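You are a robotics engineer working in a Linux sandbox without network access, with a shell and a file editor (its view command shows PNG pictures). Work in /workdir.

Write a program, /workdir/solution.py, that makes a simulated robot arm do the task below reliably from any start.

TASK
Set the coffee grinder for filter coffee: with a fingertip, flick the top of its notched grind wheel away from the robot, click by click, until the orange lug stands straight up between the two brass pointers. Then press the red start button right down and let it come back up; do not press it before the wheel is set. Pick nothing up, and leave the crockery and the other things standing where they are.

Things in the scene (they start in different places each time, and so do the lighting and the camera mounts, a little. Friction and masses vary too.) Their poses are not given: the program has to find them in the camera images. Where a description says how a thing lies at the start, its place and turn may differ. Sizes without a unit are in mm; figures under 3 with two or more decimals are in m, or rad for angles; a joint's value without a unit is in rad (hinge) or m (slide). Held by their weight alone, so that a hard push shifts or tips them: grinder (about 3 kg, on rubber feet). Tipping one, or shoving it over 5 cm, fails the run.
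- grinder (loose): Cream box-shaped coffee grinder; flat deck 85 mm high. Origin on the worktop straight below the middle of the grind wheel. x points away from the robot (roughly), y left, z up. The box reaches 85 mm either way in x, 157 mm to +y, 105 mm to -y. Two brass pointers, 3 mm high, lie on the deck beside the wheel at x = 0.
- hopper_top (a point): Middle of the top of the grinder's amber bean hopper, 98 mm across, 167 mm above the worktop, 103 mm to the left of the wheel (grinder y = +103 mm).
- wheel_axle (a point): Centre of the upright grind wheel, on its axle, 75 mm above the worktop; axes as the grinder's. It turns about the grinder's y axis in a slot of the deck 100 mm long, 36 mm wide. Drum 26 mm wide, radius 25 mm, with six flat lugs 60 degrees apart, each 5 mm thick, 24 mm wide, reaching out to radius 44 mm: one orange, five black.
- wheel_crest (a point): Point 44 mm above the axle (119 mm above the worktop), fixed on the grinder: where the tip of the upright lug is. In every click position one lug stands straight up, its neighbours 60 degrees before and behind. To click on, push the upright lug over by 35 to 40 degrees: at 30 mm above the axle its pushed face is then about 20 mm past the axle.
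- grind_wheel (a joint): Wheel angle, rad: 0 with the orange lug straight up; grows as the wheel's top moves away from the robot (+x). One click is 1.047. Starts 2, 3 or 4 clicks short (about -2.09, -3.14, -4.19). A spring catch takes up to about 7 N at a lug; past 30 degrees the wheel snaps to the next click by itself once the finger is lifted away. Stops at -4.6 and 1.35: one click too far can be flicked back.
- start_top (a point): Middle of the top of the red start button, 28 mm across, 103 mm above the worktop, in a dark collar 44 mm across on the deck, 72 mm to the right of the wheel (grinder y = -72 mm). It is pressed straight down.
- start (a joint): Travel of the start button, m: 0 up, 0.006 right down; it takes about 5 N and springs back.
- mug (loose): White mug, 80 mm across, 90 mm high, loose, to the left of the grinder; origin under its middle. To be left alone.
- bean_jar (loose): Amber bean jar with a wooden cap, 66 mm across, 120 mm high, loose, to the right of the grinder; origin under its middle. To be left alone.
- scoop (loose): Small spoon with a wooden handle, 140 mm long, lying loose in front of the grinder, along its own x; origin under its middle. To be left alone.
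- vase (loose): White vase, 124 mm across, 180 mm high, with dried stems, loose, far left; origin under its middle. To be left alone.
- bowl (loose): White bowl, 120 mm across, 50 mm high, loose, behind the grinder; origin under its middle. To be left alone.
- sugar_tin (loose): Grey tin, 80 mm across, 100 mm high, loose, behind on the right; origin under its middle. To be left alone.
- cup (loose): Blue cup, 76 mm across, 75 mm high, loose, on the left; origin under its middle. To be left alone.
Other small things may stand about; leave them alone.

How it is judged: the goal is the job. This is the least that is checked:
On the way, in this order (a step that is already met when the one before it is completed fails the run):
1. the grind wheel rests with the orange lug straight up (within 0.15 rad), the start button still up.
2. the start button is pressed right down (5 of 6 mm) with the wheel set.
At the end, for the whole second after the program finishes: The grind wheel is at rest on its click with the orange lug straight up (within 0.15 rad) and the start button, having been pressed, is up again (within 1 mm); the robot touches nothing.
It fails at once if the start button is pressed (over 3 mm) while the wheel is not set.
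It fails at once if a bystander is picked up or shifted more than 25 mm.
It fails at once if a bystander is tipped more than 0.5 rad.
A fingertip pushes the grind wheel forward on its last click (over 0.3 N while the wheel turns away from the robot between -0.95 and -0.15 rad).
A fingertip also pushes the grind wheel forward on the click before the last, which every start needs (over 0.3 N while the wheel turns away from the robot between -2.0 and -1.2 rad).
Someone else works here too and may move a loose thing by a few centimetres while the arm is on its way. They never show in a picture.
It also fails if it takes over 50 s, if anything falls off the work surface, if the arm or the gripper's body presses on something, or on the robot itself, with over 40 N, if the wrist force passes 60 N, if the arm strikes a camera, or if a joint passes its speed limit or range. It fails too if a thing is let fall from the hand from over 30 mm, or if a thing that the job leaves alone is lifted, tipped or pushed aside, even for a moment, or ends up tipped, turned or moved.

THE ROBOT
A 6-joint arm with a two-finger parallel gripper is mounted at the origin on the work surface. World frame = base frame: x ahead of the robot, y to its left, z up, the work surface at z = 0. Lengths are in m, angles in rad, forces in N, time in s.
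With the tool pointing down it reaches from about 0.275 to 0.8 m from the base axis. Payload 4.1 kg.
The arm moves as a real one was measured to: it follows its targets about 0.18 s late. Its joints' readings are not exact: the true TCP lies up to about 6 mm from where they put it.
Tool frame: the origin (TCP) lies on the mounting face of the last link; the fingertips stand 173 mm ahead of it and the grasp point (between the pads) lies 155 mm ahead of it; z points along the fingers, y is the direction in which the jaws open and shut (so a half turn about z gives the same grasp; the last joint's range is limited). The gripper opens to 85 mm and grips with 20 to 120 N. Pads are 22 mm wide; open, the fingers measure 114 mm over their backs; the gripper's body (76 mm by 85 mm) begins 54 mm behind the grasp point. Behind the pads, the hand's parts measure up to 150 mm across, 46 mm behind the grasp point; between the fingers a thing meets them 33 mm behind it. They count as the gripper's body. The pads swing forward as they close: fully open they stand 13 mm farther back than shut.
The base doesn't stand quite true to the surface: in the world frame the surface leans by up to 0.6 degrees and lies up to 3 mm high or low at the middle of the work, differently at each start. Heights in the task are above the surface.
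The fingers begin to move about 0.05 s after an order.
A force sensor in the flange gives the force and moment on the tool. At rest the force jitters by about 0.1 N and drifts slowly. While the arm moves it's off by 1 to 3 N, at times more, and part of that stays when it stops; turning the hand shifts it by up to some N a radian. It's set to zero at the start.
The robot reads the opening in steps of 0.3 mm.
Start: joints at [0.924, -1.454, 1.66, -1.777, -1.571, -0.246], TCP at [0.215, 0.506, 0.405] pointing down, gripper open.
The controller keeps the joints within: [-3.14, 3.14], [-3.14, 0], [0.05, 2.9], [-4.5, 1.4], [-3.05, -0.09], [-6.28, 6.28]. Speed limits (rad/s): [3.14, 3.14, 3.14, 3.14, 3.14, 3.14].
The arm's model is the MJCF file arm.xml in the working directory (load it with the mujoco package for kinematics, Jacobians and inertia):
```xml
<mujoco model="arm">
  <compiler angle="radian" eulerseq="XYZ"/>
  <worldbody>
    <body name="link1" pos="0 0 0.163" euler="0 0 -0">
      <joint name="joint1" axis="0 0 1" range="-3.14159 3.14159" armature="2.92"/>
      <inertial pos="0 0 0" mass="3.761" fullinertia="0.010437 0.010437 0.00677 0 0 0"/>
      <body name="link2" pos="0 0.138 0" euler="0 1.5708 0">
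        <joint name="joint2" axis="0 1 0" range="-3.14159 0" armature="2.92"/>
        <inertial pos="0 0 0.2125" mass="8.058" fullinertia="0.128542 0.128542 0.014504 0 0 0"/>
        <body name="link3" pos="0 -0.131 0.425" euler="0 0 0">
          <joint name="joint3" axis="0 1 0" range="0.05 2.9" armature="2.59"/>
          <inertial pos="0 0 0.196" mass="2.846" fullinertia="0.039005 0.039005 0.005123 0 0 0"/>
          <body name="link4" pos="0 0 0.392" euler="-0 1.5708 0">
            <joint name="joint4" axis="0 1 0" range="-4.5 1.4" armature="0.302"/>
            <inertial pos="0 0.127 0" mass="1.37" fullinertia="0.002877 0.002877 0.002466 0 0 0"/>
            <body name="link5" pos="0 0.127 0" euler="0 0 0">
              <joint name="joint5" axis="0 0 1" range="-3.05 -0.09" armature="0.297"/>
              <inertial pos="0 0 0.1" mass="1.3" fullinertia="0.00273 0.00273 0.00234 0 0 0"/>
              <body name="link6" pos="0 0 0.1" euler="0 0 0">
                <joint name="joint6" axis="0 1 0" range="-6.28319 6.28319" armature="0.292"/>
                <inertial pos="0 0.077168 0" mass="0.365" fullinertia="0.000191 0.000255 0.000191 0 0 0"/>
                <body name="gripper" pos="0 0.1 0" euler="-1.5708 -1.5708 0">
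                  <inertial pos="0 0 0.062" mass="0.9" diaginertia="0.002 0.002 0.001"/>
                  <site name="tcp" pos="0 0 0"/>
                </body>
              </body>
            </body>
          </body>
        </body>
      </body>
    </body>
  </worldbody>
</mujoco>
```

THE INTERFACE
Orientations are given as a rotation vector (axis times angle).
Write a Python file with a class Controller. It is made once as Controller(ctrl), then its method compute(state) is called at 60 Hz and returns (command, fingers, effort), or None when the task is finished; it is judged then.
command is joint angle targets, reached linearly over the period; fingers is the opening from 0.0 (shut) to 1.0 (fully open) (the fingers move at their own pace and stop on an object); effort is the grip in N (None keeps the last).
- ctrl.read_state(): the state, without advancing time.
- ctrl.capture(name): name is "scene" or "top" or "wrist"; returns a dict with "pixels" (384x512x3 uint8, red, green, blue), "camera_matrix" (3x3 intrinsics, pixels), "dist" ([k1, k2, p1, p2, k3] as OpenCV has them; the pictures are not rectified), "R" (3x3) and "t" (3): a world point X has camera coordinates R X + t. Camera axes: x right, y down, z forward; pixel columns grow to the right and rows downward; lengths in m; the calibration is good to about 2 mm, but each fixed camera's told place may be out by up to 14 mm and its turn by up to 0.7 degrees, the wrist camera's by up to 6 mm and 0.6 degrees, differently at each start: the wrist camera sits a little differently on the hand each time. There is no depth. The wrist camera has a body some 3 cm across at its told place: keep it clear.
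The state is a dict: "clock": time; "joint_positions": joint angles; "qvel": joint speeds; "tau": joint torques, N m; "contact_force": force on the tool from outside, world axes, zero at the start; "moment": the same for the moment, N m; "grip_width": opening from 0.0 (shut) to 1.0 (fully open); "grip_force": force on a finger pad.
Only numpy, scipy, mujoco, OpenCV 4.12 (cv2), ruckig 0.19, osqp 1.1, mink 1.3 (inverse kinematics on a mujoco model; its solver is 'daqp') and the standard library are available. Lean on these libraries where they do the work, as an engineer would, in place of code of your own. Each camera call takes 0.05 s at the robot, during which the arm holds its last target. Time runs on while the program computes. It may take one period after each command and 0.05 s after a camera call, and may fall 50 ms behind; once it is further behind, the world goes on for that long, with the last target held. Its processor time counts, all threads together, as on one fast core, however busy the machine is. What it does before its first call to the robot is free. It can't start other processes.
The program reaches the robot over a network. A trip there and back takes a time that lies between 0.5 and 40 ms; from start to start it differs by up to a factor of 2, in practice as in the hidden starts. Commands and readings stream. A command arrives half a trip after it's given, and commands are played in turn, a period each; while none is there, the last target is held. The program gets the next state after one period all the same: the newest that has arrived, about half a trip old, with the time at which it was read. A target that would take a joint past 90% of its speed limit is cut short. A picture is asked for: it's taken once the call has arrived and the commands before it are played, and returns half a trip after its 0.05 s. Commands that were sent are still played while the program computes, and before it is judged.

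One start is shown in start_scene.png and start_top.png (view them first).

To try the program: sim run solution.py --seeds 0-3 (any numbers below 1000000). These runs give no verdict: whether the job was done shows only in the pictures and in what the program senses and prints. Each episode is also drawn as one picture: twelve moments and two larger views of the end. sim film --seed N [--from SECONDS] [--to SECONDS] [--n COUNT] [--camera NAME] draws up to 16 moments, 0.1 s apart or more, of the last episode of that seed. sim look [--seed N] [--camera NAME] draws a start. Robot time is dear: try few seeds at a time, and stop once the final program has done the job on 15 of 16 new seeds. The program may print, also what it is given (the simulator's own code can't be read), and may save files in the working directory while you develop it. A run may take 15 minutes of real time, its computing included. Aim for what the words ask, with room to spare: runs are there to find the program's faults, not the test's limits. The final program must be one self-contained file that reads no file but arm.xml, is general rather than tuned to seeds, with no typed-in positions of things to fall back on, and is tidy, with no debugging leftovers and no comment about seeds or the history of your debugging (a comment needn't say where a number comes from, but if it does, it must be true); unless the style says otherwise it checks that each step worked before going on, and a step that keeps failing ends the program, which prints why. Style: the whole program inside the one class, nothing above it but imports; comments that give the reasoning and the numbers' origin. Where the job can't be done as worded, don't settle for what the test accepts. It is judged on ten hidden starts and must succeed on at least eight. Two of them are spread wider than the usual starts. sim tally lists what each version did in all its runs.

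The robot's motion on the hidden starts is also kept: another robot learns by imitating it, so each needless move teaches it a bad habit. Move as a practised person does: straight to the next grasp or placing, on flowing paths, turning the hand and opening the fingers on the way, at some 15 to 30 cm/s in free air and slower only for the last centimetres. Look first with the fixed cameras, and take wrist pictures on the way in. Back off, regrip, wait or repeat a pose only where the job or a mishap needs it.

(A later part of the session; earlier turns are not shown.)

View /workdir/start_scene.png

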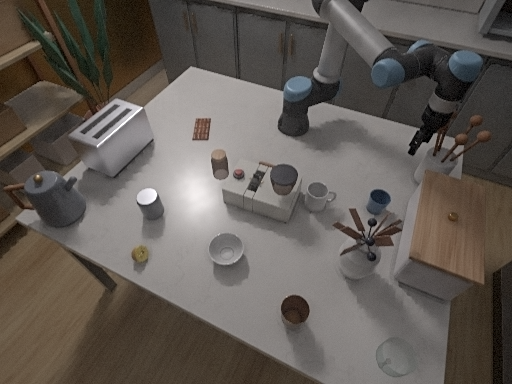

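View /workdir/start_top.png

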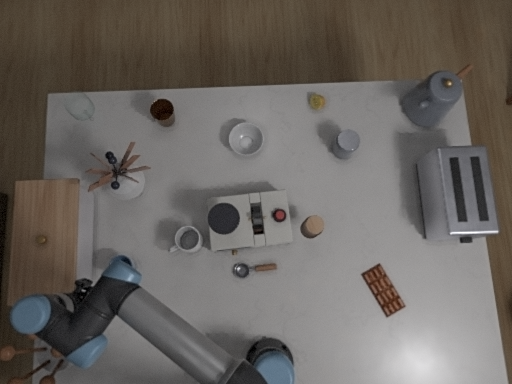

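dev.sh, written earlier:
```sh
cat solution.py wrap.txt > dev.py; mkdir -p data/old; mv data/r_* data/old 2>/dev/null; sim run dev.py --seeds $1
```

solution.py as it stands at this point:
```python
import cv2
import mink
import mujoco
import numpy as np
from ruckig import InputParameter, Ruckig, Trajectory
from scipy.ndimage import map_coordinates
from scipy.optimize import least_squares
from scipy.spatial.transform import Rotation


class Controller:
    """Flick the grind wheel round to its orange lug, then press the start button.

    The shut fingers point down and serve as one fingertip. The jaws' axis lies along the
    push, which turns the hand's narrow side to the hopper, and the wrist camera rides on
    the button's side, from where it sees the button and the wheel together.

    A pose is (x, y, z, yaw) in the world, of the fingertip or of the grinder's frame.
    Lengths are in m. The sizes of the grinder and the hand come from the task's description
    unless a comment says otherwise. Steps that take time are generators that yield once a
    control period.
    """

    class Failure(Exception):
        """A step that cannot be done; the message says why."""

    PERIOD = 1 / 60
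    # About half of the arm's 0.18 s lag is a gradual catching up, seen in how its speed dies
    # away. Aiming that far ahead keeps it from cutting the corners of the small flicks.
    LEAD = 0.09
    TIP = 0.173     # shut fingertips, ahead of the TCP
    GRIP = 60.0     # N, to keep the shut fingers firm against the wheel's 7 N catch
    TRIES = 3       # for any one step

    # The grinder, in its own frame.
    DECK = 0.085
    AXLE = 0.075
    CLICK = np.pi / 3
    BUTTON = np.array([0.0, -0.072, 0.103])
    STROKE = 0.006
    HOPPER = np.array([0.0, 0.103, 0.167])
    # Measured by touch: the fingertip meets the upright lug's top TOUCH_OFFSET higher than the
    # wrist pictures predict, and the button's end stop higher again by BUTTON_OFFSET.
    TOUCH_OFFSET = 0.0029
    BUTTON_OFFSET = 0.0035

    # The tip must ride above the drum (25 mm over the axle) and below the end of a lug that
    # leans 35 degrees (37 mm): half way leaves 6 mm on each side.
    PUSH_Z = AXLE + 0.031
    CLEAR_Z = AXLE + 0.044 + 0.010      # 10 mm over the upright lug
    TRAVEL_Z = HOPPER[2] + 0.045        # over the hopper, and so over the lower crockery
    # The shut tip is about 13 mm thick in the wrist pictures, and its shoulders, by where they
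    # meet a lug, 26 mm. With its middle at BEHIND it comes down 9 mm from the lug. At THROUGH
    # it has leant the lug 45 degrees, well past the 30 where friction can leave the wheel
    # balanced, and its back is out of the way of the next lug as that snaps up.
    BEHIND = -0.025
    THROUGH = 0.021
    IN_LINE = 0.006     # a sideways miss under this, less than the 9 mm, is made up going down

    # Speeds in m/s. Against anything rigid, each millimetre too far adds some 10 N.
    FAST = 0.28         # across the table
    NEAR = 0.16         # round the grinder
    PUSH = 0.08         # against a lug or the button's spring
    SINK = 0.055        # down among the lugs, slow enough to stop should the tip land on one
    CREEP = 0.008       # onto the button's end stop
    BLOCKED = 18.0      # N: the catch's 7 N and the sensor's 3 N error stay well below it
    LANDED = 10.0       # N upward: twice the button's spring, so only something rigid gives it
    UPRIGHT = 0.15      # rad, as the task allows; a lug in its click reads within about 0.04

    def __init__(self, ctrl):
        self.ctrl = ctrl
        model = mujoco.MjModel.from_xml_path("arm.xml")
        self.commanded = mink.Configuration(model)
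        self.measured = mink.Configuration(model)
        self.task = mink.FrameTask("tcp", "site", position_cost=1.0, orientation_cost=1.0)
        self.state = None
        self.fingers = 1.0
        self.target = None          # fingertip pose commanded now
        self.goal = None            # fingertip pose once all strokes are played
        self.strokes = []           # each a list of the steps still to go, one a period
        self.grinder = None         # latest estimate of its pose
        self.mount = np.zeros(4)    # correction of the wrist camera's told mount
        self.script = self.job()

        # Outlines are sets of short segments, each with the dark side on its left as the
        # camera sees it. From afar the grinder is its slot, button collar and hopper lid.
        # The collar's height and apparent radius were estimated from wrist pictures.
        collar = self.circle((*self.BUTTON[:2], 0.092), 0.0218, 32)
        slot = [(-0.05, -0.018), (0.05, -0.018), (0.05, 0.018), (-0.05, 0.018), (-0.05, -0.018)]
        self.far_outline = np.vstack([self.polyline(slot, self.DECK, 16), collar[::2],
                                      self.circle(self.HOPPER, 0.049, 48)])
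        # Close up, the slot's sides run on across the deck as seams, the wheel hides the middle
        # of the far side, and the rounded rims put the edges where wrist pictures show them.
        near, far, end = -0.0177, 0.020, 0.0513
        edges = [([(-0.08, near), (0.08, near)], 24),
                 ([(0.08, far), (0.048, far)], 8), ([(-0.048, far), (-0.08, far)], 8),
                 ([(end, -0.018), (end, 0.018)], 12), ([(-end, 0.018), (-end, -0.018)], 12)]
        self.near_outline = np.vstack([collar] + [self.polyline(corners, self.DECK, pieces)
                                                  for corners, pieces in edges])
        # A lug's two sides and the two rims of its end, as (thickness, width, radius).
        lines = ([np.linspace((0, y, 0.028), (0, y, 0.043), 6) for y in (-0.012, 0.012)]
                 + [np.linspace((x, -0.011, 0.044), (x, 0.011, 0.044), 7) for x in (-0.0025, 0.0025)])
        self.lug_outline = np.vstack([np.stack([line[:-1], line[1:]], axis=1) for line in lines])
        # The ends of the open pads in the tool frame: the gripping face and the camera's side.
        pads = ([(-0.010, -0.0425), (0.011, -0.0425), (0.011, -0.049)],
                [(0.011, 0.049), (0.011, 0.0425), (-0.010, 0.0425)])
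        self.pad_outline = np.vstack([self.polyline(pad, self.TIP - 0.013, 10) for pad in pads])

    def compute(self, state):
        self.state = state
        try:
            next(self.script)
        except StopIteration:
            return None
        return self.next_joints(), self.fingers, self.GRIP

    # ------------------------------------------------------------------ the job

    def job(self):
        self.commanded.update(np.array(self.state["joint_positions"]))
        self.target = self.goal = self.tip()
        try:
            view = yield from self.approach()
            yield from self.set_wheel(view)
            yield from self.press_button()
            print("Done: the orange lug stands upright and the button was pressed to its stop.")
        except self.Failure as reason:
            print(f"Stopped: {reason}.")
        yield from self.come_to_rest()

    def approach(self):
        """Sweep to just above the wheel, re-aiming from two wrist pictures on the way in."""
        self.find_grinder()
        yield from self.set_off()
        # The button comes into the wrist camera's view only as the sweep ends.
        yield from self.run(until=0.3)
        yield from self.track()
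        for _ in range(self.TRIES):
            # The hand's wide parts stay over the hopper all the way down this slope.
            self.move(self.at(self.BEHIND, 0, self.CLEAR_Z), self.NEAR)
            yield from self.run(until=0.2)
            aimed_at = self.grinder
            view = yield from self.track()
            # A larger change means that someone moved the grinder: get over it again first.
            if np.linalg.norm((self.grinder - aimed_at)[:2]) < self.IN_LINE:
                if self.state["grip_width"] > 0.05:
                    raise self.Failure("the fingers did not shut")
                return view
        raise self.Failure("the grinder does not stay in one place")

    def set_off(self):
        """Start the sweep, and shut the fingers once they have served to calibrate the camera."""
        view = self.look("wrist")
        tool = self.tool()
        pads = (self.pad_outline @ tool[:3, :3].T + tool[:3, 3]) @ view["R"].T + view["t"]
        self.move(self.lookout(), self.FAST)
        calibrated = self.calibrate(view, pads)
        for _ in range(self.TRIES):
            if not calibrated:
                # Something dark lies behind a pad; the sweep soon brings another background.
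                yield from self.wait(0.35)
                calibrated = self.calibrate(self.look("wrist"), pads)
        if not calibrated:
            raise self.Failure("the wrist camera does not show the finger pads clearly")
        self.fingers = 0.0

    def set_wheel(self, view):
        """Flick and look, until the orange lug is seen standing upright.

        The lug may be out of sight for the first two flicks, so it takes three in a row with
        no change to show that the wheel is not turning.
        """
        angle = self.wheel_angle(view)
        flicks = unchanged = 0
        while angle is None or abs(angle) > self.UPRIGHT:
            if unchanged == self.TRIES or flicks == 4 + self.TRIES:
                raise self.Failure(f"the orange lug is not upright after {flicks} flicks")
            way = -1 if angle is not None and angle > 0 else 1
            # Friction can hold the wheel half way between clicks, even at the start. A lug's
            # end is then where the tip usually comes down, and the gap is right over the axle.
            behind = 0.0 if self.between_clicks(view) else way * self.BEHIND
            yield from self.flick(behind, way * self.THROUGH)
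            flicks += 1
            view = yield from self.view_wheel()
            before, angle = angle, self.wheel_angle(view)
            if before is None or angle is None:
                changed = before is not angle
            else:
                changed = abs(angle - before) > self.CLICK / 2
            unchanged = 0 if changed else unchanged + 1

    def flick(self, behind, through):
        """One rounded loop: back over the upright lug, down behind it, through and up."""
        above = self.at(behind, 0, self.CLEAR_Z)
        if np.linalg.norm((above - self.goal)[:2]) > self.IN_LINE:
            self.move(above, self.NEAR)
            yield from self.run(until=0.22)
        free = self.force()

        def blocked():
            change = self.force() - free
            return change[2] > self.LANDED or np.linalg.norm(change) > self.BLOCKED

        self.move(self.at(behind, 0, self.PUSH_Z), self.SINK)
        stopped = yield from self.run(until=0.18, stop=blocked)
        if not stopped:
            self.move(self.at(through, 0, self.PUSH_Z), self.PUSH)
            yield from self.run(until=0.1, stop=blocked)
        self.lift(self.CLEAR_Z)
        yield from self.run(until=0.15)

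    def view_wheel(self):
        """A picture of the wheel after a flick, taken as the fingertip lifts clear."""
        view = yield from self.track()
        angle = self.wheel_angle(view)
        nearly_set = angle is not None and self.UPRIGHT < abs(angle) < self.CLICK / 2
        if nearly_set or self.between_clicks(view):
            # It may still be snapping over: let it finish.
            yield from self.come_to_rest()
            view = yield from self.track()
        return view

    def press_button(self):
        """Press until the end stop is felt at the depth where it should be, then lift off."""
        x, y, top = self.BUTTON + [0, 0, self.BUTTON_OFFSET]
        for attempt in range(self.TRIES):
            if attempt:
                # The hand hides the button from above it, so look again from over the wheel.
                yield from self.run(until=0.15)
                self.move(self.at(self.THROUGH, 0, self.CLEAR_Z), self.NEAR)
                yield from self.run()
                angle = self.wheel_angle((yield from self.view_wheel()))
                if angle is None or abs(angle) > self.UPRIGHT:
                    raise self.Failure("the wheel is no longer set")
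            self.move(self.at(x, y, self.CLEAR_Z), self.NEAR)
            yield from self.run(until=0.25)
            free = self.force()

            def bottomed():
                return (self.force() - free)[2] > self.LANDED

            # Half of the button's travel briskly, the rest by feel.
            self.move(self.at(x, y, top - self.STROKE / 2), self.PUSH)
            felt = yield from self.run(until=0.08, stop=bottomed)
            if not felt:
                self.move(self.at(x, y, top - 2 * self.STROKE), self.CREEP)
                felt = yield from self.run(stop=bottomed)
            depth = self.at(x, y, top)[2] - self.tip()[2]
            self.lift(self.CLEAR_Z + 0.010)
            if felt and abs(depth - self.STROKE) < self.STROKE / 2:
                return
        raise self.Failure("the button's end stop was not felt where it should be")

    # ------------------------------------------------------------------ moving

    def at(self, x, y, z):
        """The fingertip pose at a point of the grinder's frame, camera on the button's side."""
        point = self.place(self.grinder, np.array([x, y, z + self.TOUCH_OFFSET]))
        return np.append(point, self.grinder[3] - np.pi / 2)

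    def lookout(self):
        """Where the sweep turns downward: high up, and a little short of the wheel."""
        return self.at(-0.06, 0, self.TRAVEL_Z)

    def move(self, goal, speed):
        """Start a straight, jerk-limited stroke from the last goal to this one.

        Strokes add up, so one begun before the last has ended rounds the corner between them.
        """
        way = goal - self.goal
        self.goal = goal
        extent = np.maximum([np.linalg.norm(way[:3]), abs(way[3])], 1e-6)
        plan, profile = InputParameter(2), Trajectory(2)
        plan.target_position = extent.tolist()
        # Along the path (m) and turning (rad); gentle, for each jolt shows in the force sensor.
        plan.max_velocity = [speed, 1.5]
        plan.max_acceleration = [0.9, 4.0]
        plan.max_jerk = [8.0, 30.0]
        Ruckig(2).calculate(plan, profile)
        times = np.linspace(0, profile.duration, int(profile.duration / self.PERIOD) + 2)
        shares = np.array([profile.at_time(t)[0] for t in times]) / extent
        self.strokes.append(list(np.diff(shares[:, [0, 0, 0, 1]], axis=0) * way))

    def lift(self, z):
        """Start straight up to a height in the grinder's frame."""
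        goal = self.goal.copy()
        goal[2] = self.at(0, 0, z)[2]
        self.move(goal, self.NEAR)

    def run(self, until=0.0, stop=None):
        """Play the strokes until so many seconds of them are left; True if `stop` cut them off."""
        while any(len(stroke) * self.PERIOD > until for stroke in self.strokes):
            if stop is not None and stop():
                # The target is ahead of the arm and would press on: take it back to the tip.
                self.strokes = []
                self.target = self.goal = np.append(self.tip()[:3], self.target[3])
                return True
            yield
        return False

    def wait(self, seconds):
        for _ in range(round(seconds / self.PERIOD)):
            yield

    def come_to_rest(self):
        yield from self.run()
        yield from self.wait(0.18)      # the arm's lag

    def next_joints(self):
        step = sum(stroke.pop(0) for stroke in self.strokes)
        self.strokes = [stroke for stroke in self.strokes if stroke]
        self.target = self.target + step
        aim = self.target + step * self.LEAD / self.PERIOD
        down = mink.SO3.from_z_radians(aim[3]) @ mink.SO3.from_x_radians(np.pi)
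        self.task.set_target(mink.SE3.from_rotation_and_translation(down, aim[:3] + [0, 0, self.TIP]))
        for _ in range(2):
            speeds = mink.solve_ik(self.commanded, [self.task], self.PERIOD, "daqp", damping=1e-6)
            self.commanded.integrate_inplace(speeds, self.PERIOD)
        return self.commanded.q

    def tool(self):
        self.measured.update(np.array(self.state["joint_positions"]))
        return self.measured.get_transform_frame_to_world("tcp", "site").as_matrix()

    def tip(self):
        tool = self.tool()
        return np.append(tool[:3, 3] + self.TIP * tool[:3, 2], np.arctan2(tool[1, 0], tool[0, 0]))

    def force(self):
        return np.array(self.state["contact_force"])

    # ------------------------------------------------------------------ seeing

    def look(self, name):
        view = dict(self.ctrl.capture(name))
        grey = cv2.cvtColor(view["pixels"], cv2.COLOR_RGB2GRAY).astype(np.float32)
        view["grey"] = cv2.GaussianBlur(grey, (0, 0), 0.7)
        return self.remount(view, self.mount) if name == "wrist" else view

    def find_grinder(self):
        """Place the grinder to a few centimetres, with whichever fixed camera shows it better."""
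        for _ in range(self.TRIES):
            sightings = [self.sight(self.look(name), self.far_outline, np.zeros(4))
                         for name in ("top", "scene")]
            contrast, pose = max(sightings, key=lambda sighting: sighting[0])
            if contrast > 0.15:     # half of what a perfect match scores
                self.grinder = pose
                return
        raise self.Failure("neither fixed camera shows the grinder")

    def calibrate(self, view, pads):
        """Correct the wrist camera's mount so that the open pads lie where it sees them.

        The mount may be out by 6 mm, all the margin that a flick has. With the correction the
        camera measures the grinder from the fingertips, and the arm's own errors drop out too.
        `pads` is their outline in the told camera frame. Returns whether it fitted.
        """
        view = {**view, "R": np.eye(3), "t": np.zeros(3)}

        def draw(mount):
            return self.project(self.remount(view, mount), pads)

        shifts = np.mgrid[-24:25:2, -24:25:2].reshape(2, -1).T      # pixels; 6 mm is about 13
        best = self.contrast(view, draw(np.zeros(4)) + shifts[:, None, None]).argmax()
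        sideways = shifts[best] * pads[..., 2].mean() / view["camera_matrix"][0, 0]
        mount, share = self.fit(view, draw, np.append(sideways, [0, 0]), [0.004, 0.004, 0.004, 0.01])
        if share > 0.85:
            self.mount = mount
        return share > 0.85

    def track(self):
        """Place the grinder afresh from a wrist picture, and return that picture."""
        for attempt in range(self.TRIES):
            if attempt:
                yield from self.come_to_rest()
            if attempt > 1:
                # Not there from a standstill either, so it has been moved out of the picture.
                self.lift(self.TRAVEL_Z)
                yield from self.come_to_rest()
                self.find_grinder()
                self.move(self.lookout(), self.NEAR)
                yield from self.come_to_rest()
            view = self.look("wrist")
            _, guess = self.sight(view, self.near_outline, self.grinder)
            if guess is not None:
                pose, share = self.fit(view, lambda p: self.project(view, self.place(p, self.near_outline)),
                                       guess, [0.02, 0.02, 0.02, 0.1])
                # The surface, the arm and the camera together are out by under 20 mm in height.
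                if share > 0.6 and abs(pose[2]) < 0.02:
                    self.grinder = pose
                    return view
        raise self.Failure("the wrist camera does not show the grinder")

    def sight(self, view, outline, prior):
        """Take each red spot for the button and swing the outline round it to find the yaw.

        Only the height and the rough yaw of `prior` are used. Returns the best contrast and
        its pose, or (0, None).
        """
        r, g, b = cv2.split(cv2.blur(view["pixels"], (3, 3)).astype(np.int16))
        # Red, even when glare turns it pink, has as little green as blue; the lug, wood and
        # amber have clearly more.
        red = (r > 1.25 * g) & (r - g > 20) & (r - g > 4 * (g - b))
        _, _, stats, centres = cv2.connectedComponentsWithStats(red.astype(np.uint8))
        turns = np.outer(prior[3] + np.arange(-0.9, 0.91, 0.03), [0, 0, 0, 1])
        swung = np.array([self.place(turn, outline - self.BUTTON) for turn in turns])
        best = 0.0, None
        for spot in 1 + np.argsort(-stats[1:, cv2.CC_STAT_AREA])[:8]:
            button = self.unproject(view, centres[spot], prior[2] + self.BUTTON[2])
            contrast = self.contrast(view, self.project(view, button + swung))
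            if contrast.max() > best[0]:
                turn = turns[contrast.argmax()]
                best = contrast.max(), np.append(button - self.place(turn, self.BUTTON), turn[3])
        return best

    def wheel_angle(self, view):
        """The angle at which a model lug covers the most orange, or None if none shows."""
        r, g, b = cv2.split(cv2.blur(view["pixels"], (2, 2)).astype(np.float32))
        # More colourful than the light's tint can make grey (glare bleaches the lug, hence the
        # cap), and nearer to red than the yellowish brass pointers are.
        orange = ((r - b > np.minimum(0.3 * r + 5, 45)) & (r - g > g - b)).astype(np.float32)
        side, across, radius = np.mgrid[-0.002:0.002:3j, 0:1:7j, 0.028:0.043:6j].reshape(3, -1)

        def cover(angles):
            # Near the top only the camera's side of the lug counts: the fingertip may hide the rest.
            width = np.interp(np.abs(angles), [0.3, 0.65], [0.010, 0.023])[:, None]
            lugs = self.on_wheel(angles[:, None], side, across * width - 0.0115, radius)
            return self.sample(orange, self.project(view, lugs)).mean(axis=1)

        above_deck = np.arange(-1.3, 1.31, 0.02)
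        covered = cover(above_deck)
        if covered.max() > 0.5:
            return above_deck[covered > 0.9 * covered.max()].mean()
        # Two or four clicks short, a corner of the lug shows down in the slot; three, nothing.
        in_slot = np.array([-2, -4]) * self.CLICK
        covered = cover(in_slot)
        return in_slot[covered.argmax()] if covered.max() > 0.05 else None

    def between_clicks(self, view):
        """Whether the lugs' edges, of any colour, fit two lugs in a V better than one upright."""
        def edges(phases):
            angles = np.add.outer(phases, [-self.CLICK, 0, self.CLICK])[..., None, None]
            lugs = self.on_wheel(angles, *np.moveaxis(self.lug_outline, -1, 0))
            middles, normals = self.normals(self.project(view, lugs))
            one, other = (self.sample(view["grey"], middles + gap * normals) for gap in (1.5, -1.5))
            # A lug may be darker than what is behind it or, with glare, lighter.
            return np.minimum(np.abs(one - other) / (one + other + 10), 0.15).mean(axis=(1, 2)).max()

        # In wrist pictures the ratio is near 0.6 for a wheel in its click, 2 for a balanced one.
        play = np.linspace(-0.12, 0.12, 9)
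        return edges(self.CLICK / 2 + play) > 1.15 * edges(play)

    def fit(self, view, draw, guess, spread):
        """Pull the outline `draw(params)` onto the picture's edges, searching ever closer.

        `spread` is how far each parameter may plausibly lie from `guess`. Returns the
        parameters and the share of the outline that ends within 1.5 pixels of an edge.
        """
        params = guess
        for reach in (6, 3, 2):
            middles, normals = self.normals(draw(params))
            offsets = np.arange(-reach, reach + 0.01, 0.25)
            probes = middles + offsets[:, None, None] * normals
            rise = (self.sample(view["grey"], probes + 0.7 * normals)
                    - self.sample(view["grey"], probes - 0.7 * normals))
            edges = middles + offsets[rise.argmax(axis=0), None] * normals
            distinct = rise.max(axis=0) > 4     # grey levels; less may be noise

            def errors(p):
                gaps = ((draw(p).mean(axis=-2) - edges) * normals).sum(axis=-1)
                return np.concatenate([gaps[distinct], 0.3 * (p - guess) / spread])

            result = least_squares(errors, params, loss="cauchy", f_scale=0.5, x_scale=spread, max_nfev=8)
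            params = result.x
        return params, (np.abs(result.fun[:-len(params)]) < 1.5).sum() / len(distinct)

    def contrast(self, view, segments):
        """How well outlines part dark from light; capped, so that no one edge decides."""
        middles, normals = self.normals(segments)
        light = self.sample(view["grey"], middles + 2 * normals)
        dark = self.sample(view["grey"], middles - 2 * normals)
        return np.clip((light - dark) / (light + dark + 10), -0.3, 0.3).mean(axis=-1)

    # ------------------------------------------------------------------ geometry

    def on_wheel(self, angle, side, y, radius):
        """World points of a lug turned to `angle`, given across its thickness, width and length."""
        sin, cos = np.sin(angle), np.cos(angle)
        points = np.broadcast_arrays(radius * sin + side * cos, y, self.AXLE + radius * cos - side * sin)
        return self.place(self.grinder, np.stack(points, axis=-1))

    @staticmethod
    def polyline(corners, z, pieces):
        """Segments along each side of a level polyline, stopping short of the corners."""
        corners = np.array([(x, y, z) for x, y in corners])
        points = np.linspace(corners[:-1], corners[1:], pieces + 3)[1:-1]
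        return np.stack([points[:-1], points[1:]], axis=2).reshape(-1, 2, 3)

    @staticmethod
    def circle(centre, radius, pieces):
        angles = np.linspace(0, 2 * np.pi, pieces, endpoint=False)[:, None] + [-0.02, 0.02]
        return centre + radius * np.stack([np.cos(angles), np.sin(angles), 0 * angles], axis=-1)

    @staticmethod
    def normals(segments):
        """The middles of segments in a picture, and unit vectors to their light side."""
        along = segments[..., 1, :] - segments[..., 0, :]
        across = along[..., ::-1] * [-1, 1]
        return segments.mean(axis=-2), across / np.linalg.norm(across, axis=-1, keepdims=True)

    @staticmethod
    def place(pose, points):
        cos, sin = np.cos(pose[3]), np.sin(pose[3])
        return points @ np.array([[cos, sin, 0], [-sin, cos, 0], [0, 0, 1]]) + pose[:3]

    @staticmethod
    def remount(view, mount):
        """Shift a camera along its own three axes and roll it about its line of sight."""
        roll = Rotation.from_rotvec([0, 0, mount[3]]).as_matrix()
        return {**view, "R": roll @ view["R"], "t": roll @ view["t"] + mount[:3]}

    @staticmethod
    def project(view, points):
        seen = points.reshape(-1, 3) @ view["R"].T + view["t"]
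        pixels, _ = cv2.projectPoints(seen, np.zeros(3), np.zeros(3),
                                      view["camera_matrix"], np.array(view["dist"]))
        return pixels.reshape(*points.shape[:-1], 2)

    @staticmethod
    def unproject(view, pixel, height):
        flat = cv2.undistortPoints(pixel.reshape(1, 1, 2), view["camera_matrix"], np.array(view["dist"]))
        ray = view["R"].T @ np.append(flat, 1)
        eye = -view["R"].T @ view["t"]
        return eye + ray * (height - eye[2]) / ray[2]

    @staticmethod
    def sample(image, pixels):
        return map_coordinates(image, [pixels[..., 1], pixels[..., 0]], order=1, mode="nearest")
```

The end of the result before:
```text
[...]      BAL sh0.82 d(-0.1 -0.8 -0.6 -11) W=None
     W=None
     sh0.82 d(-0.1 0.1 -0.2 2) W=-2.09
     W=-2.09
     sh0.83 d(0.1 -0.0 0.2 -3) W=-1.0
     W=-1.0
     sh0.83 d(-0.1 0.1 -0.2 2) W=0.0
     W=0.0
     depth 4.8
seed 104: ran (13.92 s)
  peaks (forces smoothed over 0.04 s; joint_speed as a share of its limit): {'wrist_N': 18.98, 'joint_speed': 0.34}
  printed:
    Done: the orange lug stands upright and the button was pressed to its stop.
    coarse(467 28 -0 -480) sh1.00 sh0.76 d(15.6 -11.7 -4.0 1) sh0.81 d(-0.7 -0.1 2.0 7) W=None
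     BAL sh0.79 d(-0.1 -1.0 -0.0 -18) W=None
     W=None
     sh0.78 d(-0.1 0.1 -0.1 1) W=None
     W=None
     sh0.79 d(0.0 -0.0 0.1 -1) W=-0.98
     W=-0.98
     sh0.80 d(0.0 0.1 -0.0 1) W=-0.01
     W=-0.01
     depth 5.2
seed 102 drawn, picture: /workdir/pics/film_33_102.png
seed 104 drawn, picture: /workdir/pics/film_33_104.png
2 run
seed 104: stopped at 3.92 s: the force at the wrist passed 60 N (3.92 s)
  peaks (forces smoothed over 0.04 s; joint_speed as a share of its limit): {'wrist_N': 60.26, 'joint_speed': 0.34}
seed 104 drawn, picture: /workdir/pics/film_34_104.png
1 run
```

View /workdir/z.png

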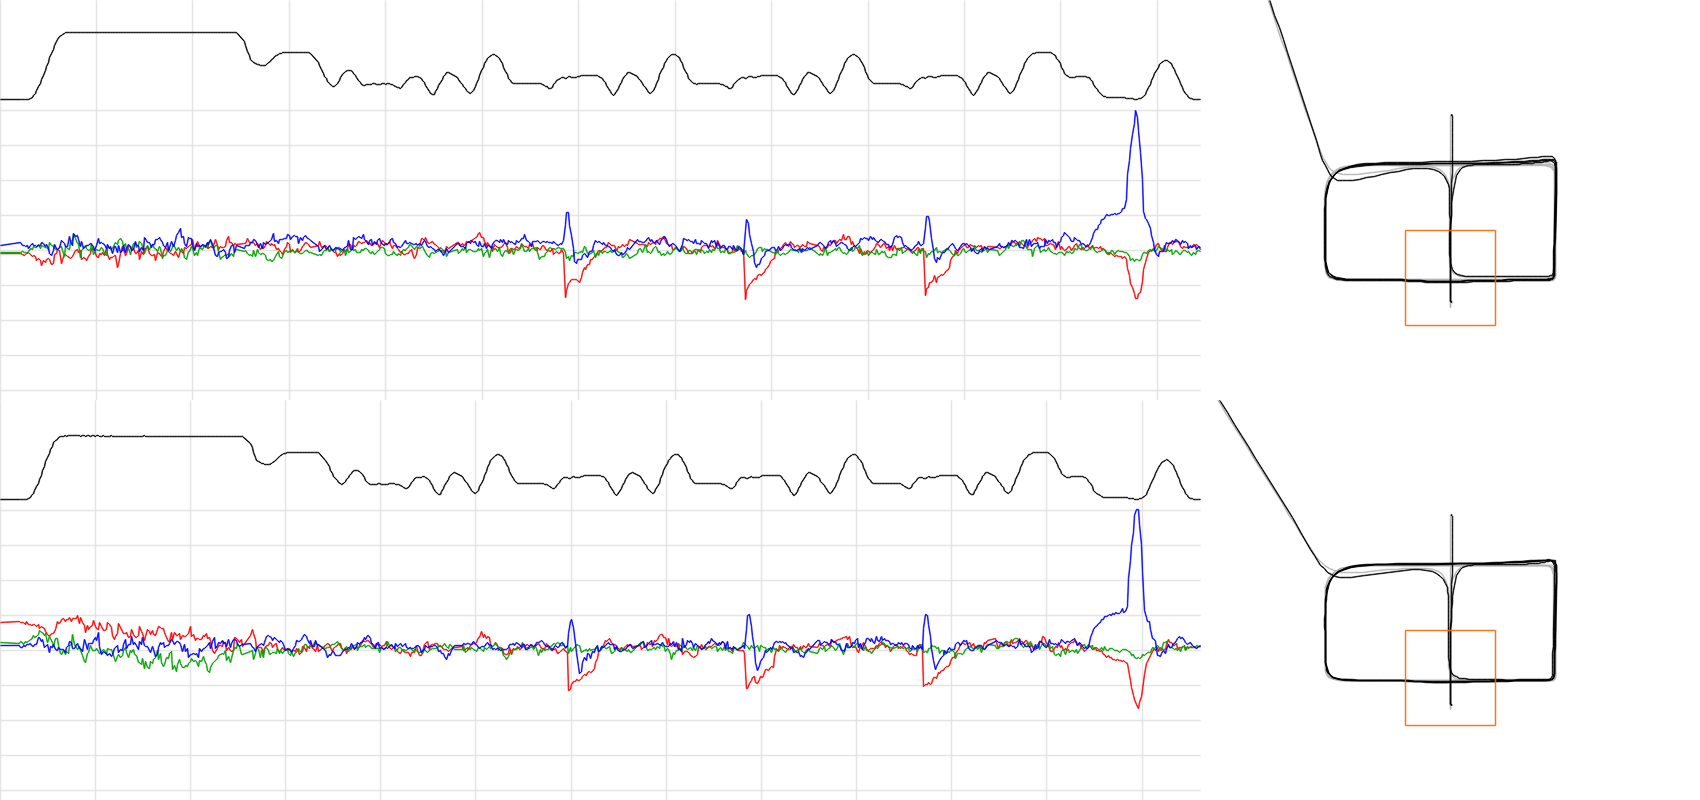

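```bash
cd /workdir; python - <<'E'
s=open('solution.py').read()
def rep(a,b):
    global s
    assert s.count(a)==1,a
    s=s.replace(a,b)
rep("    SINK = 0.055        # down among the lugs, slow enough to stop should the tip land on one\n","")
rep("# against a lug or the button's spring","# among the lugs and against the button's spring")
rep("self.SINK","self.PUSH")
open('solution.py','w').write(s)
E
sim run solution.py --seeds 200-207 | grep -v -e printed -e drawn | sed 's/(forces.*limit)//' | paste - - -
```

```text
seed 200: ran (10.12 s)	  peaks : {'wrist_N': 16.99, 'joint_speed': 0.34}	    Done: the orange lug stands upright and the button was pressed to its stop.
seed 201: ran (11.68 s)	  peaks : {'wrist_N': 17.14, 'joint_speed': 0.23}	    Done: the orange lug stands upright and the button was pressed to its stop.
seed 202: ran (13.85 s)	  peaks : {'wrist_N': 17.42, 'joint_speed': 0.27}	    Done: the orange lug stands upright and the button was pressed to its stop.
seed 203: ran (12.24 s)	  peaks : {'wrist_N': 13.47, 'joint_speed': 0.25}	    Done: the orange lug stands upright and the button was pressed to its stop.
seed 204: ran (11.37 s)	  peaks : {'wrist_N': 17.97, 'joint_speed': 0.32}	    Done: the orange lug stands upright and the button was pressed to its stop.
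seed 205: ran (10.33 s)	  peaks : {'wrist_N': 15.24, 'joint_speed': 0.33}	    Done: the orange lug stands upright and the button was pressed to its stop.
seed 206: ran (13.89 s)	  peaks : {'wrist_N': 15.72, 'joint_speed': 0.25}	    Done: the orange lug stands upright and the button was pressed to its stop.
seed 207: ran (10.12 s)	  peaks : {'wrist_N': 15.75, 'joint_speed': 0.26}	    Done: the orange lug stands upright and the button was pressed to its stop.
8 run
```

```bash
cd /workdir; sim run solution.py --seeds 208-215 | grep -v -e printed -e drawn | sed 's/(forces.*limit)//' | paste - - - ; python - <<'E'
import cv2,glob,numpy as np
I=[];T=[]
for s in range(200,216):
    J=cv2.imread(sorted(glob.glob(f'pics/film_*_{s}.png'))[-1]);I.append(cv2.resize(J[675:,600:],None,fx=.85,fy=.85))
cv2.imwrite('z.png',np.vstack([np.hstack(I[i:i+4]) for i in range(0,16,4)]))
E
sim tally
```

View /workdir/z.png

```text
seed 208: ran (9.82 s)	  peaks : {'wrist_N': 15.89, 'joint_speed': 0.29}	    Done: the orange lug stands upright and the button was pressed to its stop.
seed 209: ran (11.67 s)	  peaks : {'wrist_N': 16.92, 'joint_speed': 0.29}	    Done: the orange lug stands upright and the button was pressed to its stop.
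seed 210: ran (13.68 s)	  peaks : {'wrist_N': 16.59, 'joint_speed': 0.3}	    Done: the orange lug stands upright and the button was pressed to its stop.
seed 211: ran (10.09 s)	  peaks : {'wrist_N': 16.68, 'joint_speed': 0.26}	    Done: the orange lug stands upright and the button was pressed to its stop.
seed 212: ran (12.48 s)	  peaks : {'wrist_N': 14.98, 'joint_speed': 0.2}	    Done: the orange lug stands upright and the button was pressed to its stop.
seed 213: ran (11.33 s)	  peaks : {'wrist_N': 15.7, 'joint_speed': 0.29}	    Done: the orange lug stands upright and the button was pressed to its stop.
seed 214: ran (13.24 s)	  peaks : {'wrist_N': 16.05, 'joint_speed': 0.23}	    Done: the orange lug stands upright and the button was pressed to its stop.
seed 215: ran (13.79 s)	  peaks : {'wrist_N': 15.14, 'joint_speed': 0.22}	    Done: the orange lug stands upright and the button was pressed to its stop.
8 run		
versions 1-3: 8 runs
version 4, dev.py: 4 runs, on seeds 2-5; peak wrist force 20 N, highest fall 0 mm, largest shift of a thing to be left alone 0 mm
version 5, dev.py: 1 runs, on seeds 6; peak wrist force 19 N, highest fall 0 mm, largest shift of a thing to be left alone 0 mm
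version 6, dev.py: 1 runs, on seeds 7; peak wrist force 20 N, highest fall 0 mm, largest shift of a thing to be left alone 0 mm
version 7, dev.py: 1 runs, on seeds 8; peak wrist force 50 N, highest fall 0 mm, largest shift of a thing to be left alone 0 mm
version 8, dev.py: 3 runs, on seeds 7-9; peak wrist force 6 N, highest fall 0 mm, largest shift of a thing to be left alone 0 mm
version 9, dev.py: 2 runs, on seeds 8-9; peak wrist force 18 N, highest fall 0 mm, largest shift of a thing to be left alone 0 mm
version 10, dev.py: 1 runs, on seeds 2; peak wrist force 18 N, highest fall 0 mm, largest shift of a thing to be left alone 0 mm
version 11, solution.py: 8 runs, on seeds 100-107; peak wrist force 65 N, highest fall 0 mm, largest shift of a thing to be left alone 0 mm
version 12, dev.py: 2 runs, on seeds 102,104; peak wrist force 65 N, highest fall 0 mm, largest shift of a thing to be left alone 0 mm
version 13, dev.py: 2 runs, on seeds 102,104; peak wrist force 19 N, highest fall 0 mm, largest shift of a thing to be left alone 0 mm
version 14, dev.py: 1 runs, on seeds 104; peak wrist force 60 N, highest fall 0 mm, largest shift of a thing to be left alone 0 mm
version 15, solution.py as it stands: 16 runs, on seeds 200-215; peak wrist force 18 N, highest fall 0 mm, largest shift of a thing to be left alone 0 mm
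```

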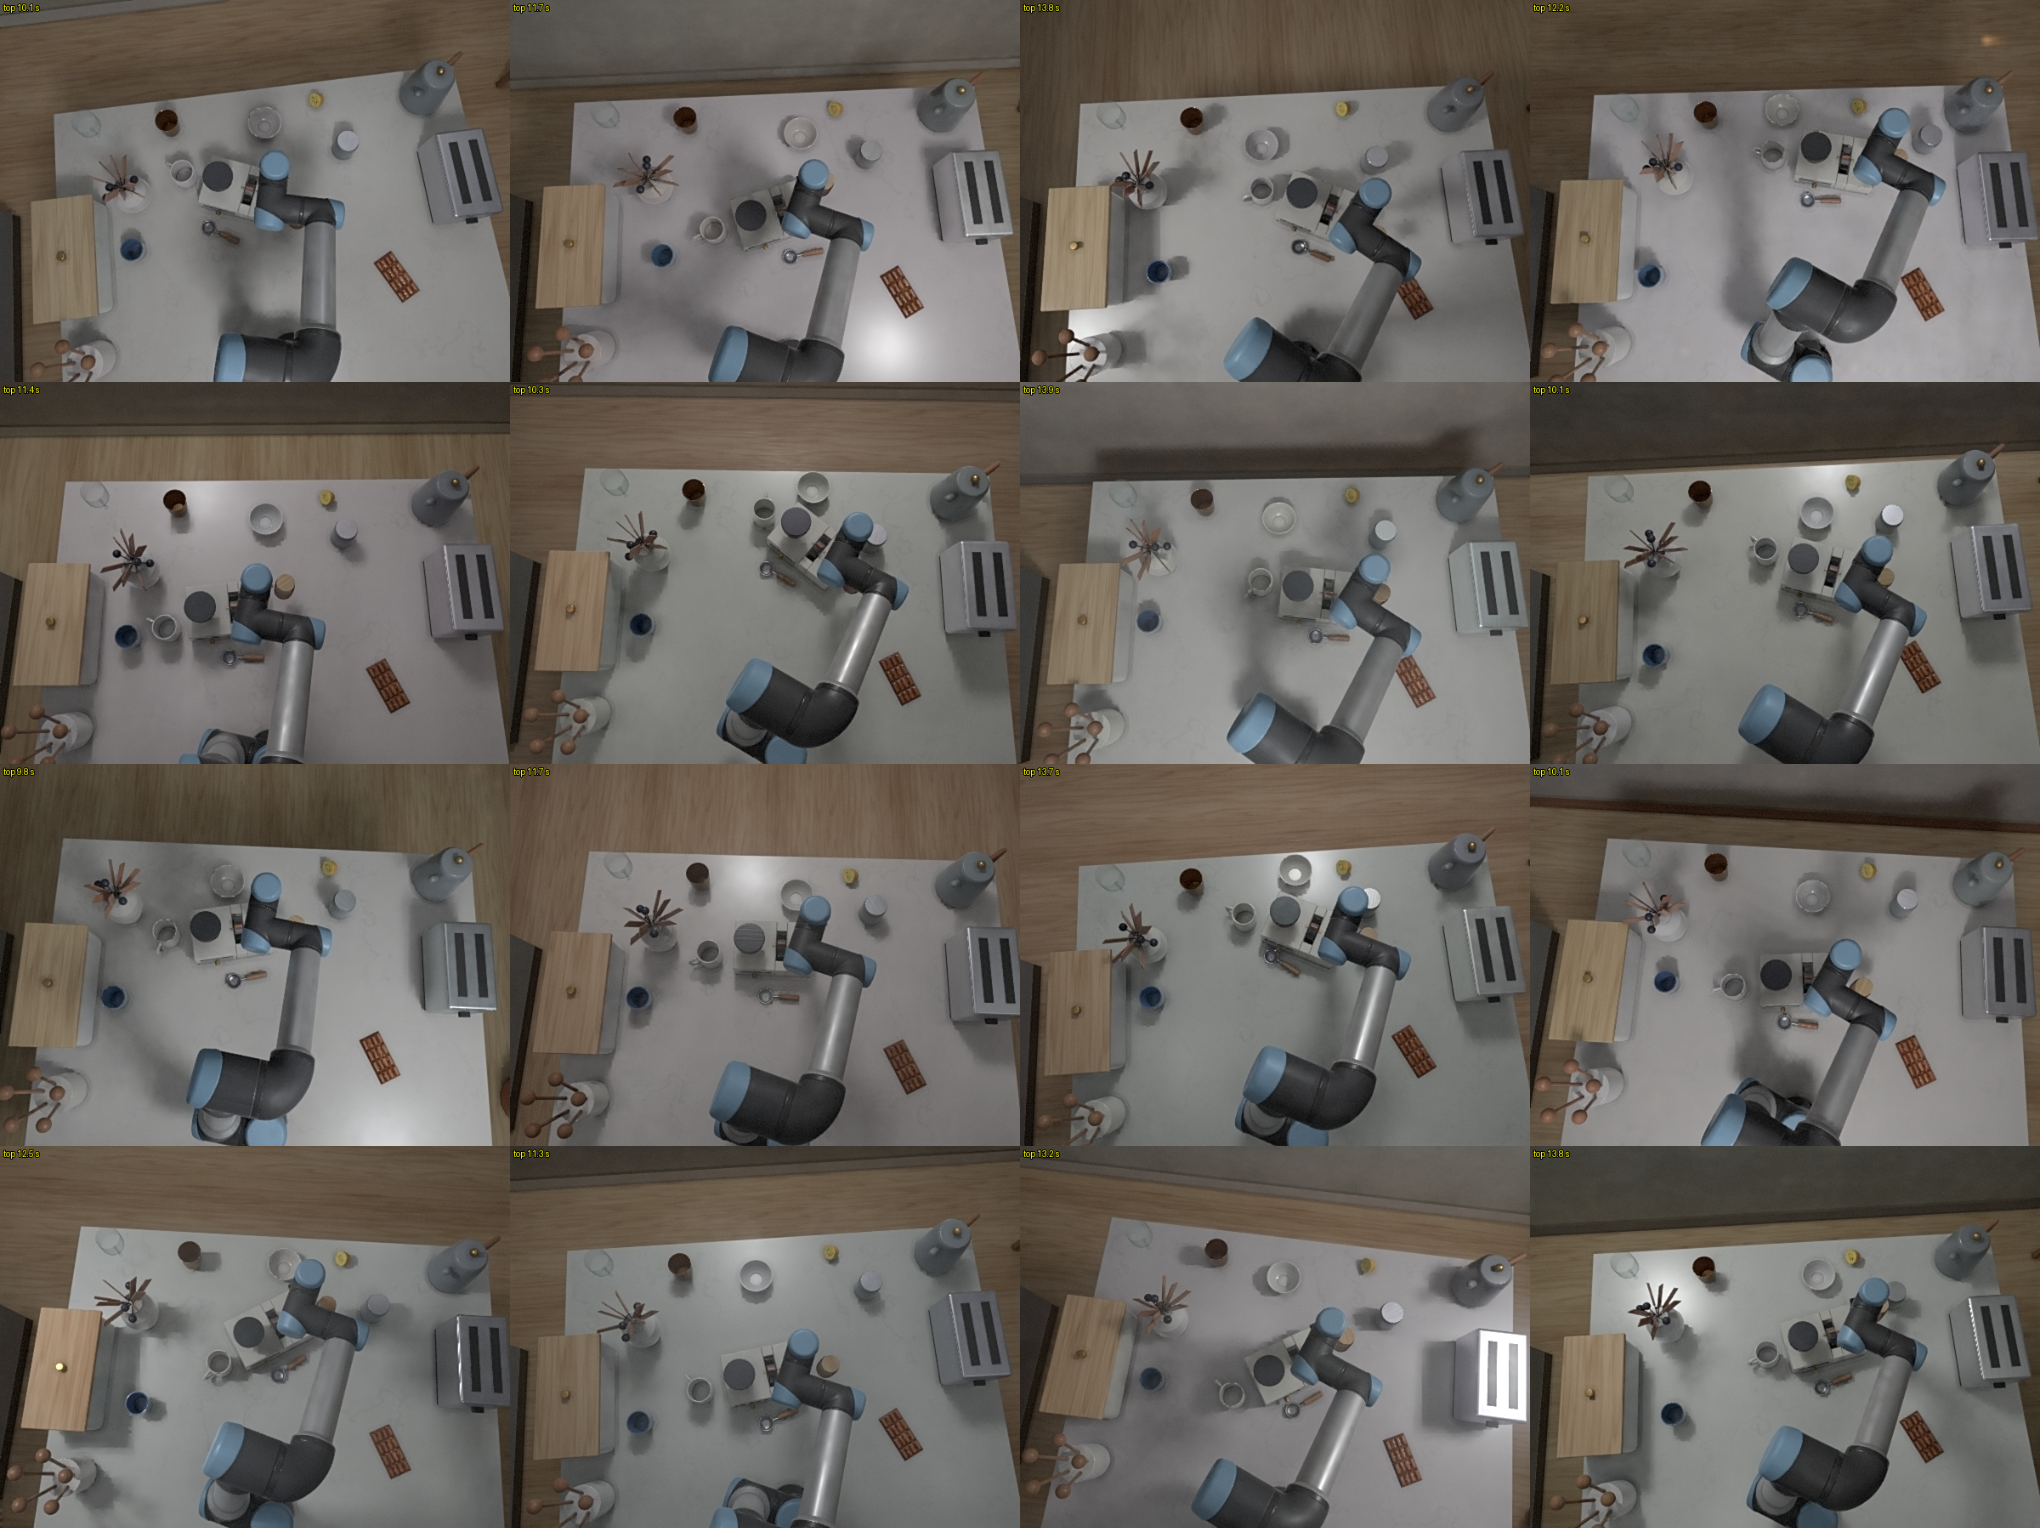

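```bash
cd /workdir; sed -n 1,245p solution.py; rm -f dev.py dbg.py probe0.py probe1.py k.py off.py ba.py ph.py plot.py dev.sh wrap.txt z.png z2.png w1.png; rm -rf data __pycache__; ls
```

```text
import cv2
import mink
import mujoco
import numpy as np
from ruckig import InputParameter, Ruckig, Trajectory
from scipy.ndimage import map_coordinates
from scipy.optimize import least_squares
from scipy.spatial.transform import Rotation


class Controller:
    """Flick the grind wheel round to its orange lug, then press the start button.

    The shut fingers point down and serve as one fingertip. The jaws' axis lies along the
    push, which turns the hand's narrow side to the hopper, and the wrist camera rides on
    the button's side, from where it sees the button and the wheel together.

    A pose is (x, y, z, yaw) in the world, of the fingertip or of the grinder's frame.
    Lengths are in m. The sizes of the grinder and the hand come from the task's description
    unless a comment says otherwise. Steps that take time are generators that yield once a
    control period.
    """

    class Failure(Exception):
        """A step that cannot be done; the message says why."""

    PERIOD = 1 / 60
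    # About half of the arm's 0.18 s lag is a gradual catching up, seen in how its speed dies
    # away. Aiming that far ahead keeps it from cutting the corners of the small flicks.
    LEAD = 0.09
    TIP = 0.173     # shut fingertips, ahead of the TCP
    GRIP = 60.0     # N, to keep the shut fingers firm against the wheel's 7 N catch
    TRIES = 3       # for any one step

    # The grinder, in its own frame.
    DECK = 0.085
    AXLE = 0.075
    CLICK = np.pi / 3
    BUTTON = np.array([0.0, -0.072, 0.103])
    STROKE = 0.006
    HOPPER = np.array([0.0, 0.103, 0.167])
    # Measured by touch: the fingertip meets the upright lug's top TOUCH_OFFSET higher than the
    # wrist pictures predict, and the button's end stop higher again by BUTTON_OFFSET.
    TOUCH_OFFSET = 0.0029
    BUTTON_OFFSET = 0.0035

    # The tip must ride above the drum (25 mm over the axle) and below the end of a lug that
    # leans 35 degrees (37 mm): half way leaves 6 mm on each side.
    PUSH_Z = AXLE + 0.031
    CLEAR_Z = AXLE + 0.044 + 0.010      # 10 mm over the upright lug
    TRAVEL_Z = HOPPER[2] + 0.045        # over the hopper, and so over the lower crockery
    # The shut tip is about 13 mm thick in the wrist pictures, and its shoulders, by where they
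    # meet a lug, 26 mm. With its middle at BEHIND it comes down 9 mm from the lug. At THROUGH
    # it has leant the lug 45 degrees, well past the 30 where friction can leave the wheel
    # balanced, and its back is out of the way of the next lug as that snaps up.
    BEHIND = -0.025
    THROUGH = 0.021
    IN_LINE = 0.006     # a sideways miss under this, less than the 9 mm, is made up going down

    # Speeds in m/s. Against anything rigid, each millimetre too far adds some 10 N.
    FAST = 0.28         # across the table
    NEAR = 0.16         # round the grinder
    PUSH = 0.08         # among the lugs and against the button's spring
    CREEP = 0.008       # onto the button's end stop
    BLOCKED = 18.0      # N: the catch's 7 N and the sensor's 3 N error stay well below it
    LANDED = 10.0       # N upward: twice the button's spring, so only something rigid gives it
    UPRIGHT = 0.15      # rad, as the task allows; a lug in its click reads within about 0.04

    def __init__(self, ctrl):
        self.ctrl = ctrl
        model = mujoco.MjModel.from_xml_path("arm.xml")
        self.commanded = mink.Configuration(model)
        self.measured = mink.Configuration(model)
        self.task = mink.FrameTask("tcp", "site", position_cost=1.0, orientation_cost=1.0)
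        self.state = None
        self.fingers = 1.0
        self.target = None          # fingertip pose commanded now
        self.goal = None            # fingertip pose once all strokes are played
        self.strokes = []           # each a list of the steps still to go, one a period
        self.grinder = None         # latest estimate of its pose
        self.mount = np.zeros(4)    # correction of the wrist camera's told mount
        self.script = self.job()

        # Outlines are sets of short segments, each with the dark side on its left as the
        # camera sees it. From afar the grinder is its slot, button collar and hopper lid.
        # The collar's height and apparent radius were estimated from wrist pictures.
        collar = self.circle((*self.BUTTON[:2], 0.092), 0.0218, 32)
        slot = [(-0.05, -0.018), (0.05, -0.018), (0.05, 0.018), (-0.05, 0.018), (-0.05, -0.018)]
        self.far_outline = np.vstack([self.polyline(slot, self.DECK, 16), collar[::2],
                                      self.circle(self.HOPPER, 0.049, 48)])
        # Close up, the slot's sides run on across the deck as seams, the wheel hides the middle
        # of the far side, and the rounded rims put the edges where wrist pictures show them.
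        near, far, end = -0.0177, 0.020, 0.0513
        edges = [([(-0.08, near), (0.08, near)], 24),
                 ([(0.08, far), (0.048, far)], 8), ([(-0.048, far), (-0.08, far)], 8),
                 ([(end, -0.018), (end, 0.018)], 12), ([(-end, 0.018), (-end, -0.018)], 12)]
        self.near_outline = np.vstack([collar] + [self.polyline(corners, self.DECK, pieces)
                                                  for corners, pieces in edges])
        # A lug's two sides and the two rims of its end, as (thickness, width, radius).
        lines = ([np.linspace((0, y, 0.028), (0, y, 0.043), 6) for y in (-0.012, 0.012)]
                 + [np.linspace((x, -0.011, 0.044), (x, 0.011, 0.044), 7) for x in (-0.0025, 0.0025)])
        self.lug_outline = np.vstack([np.stack([line[:-1], line[1:]], axis=1) for line in lines])
        # The ends of the open pads in the tool frame: the gripping face and the camera's side.
        pads = ([(-0.010, -0.0425), (0.011, -0.0425), (0.011, -0.049)],
                [(0.011, 0.049), (0.011, 0.0425), (-0.010, 0.0425)])
        self.pad_outline = np.vstack([self.polyline(pad, self.TIP - 0.013, 10) for pad in pads])

    def compute(self, state):
        self.state = state
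        try:
            next(self.script)
        except StopIteration:
            return None
        return self.next_joints(), self.fingers, self.GRIP

    # ------------------------------------------------------------------ the job

    def job(self):
        self.commanded.update(np.array(self.state["joint_positions"]))
        self.target = self.goal = self.tip()
        try:
            view = yield from self.approach()
            yield from self.set_wheel(view)
            yield from self.press_button()
            print("Done: the orange lug stands upright and the button was pressed to its stop.")
        except self.Failure as reason:
            print(f"Stopped: {reason}.")
        yield from self.come_to_rest()

    def approach(self):
        """Sweep to just above the wheel, re-aiming from two wrist pictures on the way in."""
        self.find_grinder()
        yield from self.set_off()
        # The button comes into the wrist camera's view only as the sweep ends.
        yield from self.run(until=0.3)
        yield from self.track()
        for _ in range(self.TRIES):
            # The hand's wide parts stay over the hopper all the way down this slope.
            self.move(self.at(self.BEHIND, 0, self.CLEAR_Z), self.NEAR)
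            yield from self.run(until=0.2)
            aimed_at = self.grinder
            view = yield from self.track()
            # A larger change means that someone moved the grinder: get over it again first.
            if np.linalg.norm((self.grinder - aimed_at)[:2]) < self.IN_LINE:
                if self.state["grip_width"] > 0.05:
                    raise self.Failure("the fingers did not shut")
                return view
        raise self.Failure("the grinder does not stay in one place")

    def set_off(self):
        """Start the sweep, and shut the fingers once they have served to calibrate the camera."""
        view = self.look("wrist")
        tool = self.tool()
        pads = (self.pad_outline @ tool[:3, :3].T + tool[:3, 3]) @ view["R"].T + view["t"]
        self.move(self.lookout(), self.FAST)
        calibrated = self.calibrate(view, pads)
        for _ in range(self.TRIES):
            if not calibrated:
                # Something dark lies behind a pad; the sweep soon brings another background.
                yield from self.wait(0.35)
                calibrated = self.calibrate(self.look("wrist"), pads)
        if not calibrated:
            raise self.Failure("the wrist camera does not show the finger pads clearly")
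        self.fingers = 0.0

    def set_wheel(self, view):
        """Flick and look, until the orange lug is seen standing upright.

        The lug may be out of sight for the first two flicks, so it takes three in a row with
        no change to show that the wheel is not turning.
        """
        angle = self.wheel_angle(view)
        flicks = unchanged = 0
        while angle is None or abs(angle) > self.UPRIGHT:
            if unchanged == self.TRIES or flicks == 4 + self.TRIES:
                raise self.Failure(f"the orange lug is not upright after {flicks} flicks")
            way = -1 if angle is not None and angle > 0 else 1
            # Friction can hold the wheel half way between clicks, even at the start. A lug's
            # end is then where the tip usually comes down, and the gap is right over the axle.
            behind = 0.0 if self.between_clicks(view) else way * self.BEHIND
            yield from self.flick(behind, way * self.THROUGH)
            flicks += 1
            view = yield from self.view_wheel()
            before, angle = angle, self.wheel_angle(view)
            if before is None or angle is None:
                changed = before is not angle
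            else:
                changed = abs(angle - before) > self.CLICK / 2
            unchanged = 0 if changed else unchanged + 1

    def flick(self, behind, through):
        """One rounded loop: back over the upright lug, down behind it, through and up."""
        above = self.at(behind, 0, self.CLEAR_Z)
        if np.linalg.norm((above - self.goal)[:2]) > self.IN_LINE:
            self.move(above, self.NEAR)
            yield from self.run(until=0.22)
        free = self.force()

        def blocked():
            change = self.force() - free
            return change[2] > self.LANDED or np.linalg.norm(change) > self.BLOCKED

        self.move(self.at(behind, 0, self.PUSH_Z), self.PUSH)
        stopped = yield from self.run(until=0.18, stop=blocked)
        if not stopped:
            self.move(self.at(through, 0, self.PUSH_Z), self.PUSH)
            yield from self.run(until=0.1, stop=blocked)
        self.lift(self.CLEAR_Z)
        yield from self.run(until=0.15)

    def view_wheel(self):
        """A picture of the wheel after a flick, taken as the fingertip lifts clear."""
        view = yield from self.track()
        angle = self.wheel_angle(view)
        nearly_set = angle is not None and self.UPRIGHT < abs(angle) < self.CLICK / 2
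        if nearly_set or self.between_clicks(view):
            # It may still be snapping over: let it finish.
            yield from self.come_to_rest()
            view = yield from self.track()
        return view

    def press_button(self):
        """Press until the end stop is felt at the depth where it should be, then lift off."""
        x, y, top = self.BUTTON + [0, 0, self.BUTTON_OFFSET]
        for attempt in range(self.TRIES):
            if attempt:
                # The hand hides the button from above it, so look again from over the wheel.
                yield from self.run(until=0.15)
                self.move(self.at(self.THROUGH, 0, self.CLEAR_Z), self.NEAR)
                yield from self.run()
                angle = self.wheel_angle((yield from self.view_wheel()))
                if angle is None or abs(angle) > self.UPRIGHT:
                    raise self.Failure("the wheel is no longer set")
            self.move(self.at(x, y, self.CLEAR_Z), self.NEAR)
            yield from self.run(until=0.25)
            free = self.force()

            def bottomed():
                return (self.force() - free)[2] > self.LANDED

            # Half of the button's travel briskly, the rest by feel.
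            self.move(self.at(x, y, top - self.STROKE / 2), self.PUSH)
            felt = yield from self.run(until=0.08, stop=bottomed)
            if not felt:
                self.move(self.at(x, y, top - 2 * self.STROKE), self.CREEP)
arm.xml
pics
solution.py
start_scene.png
start_top.png
```

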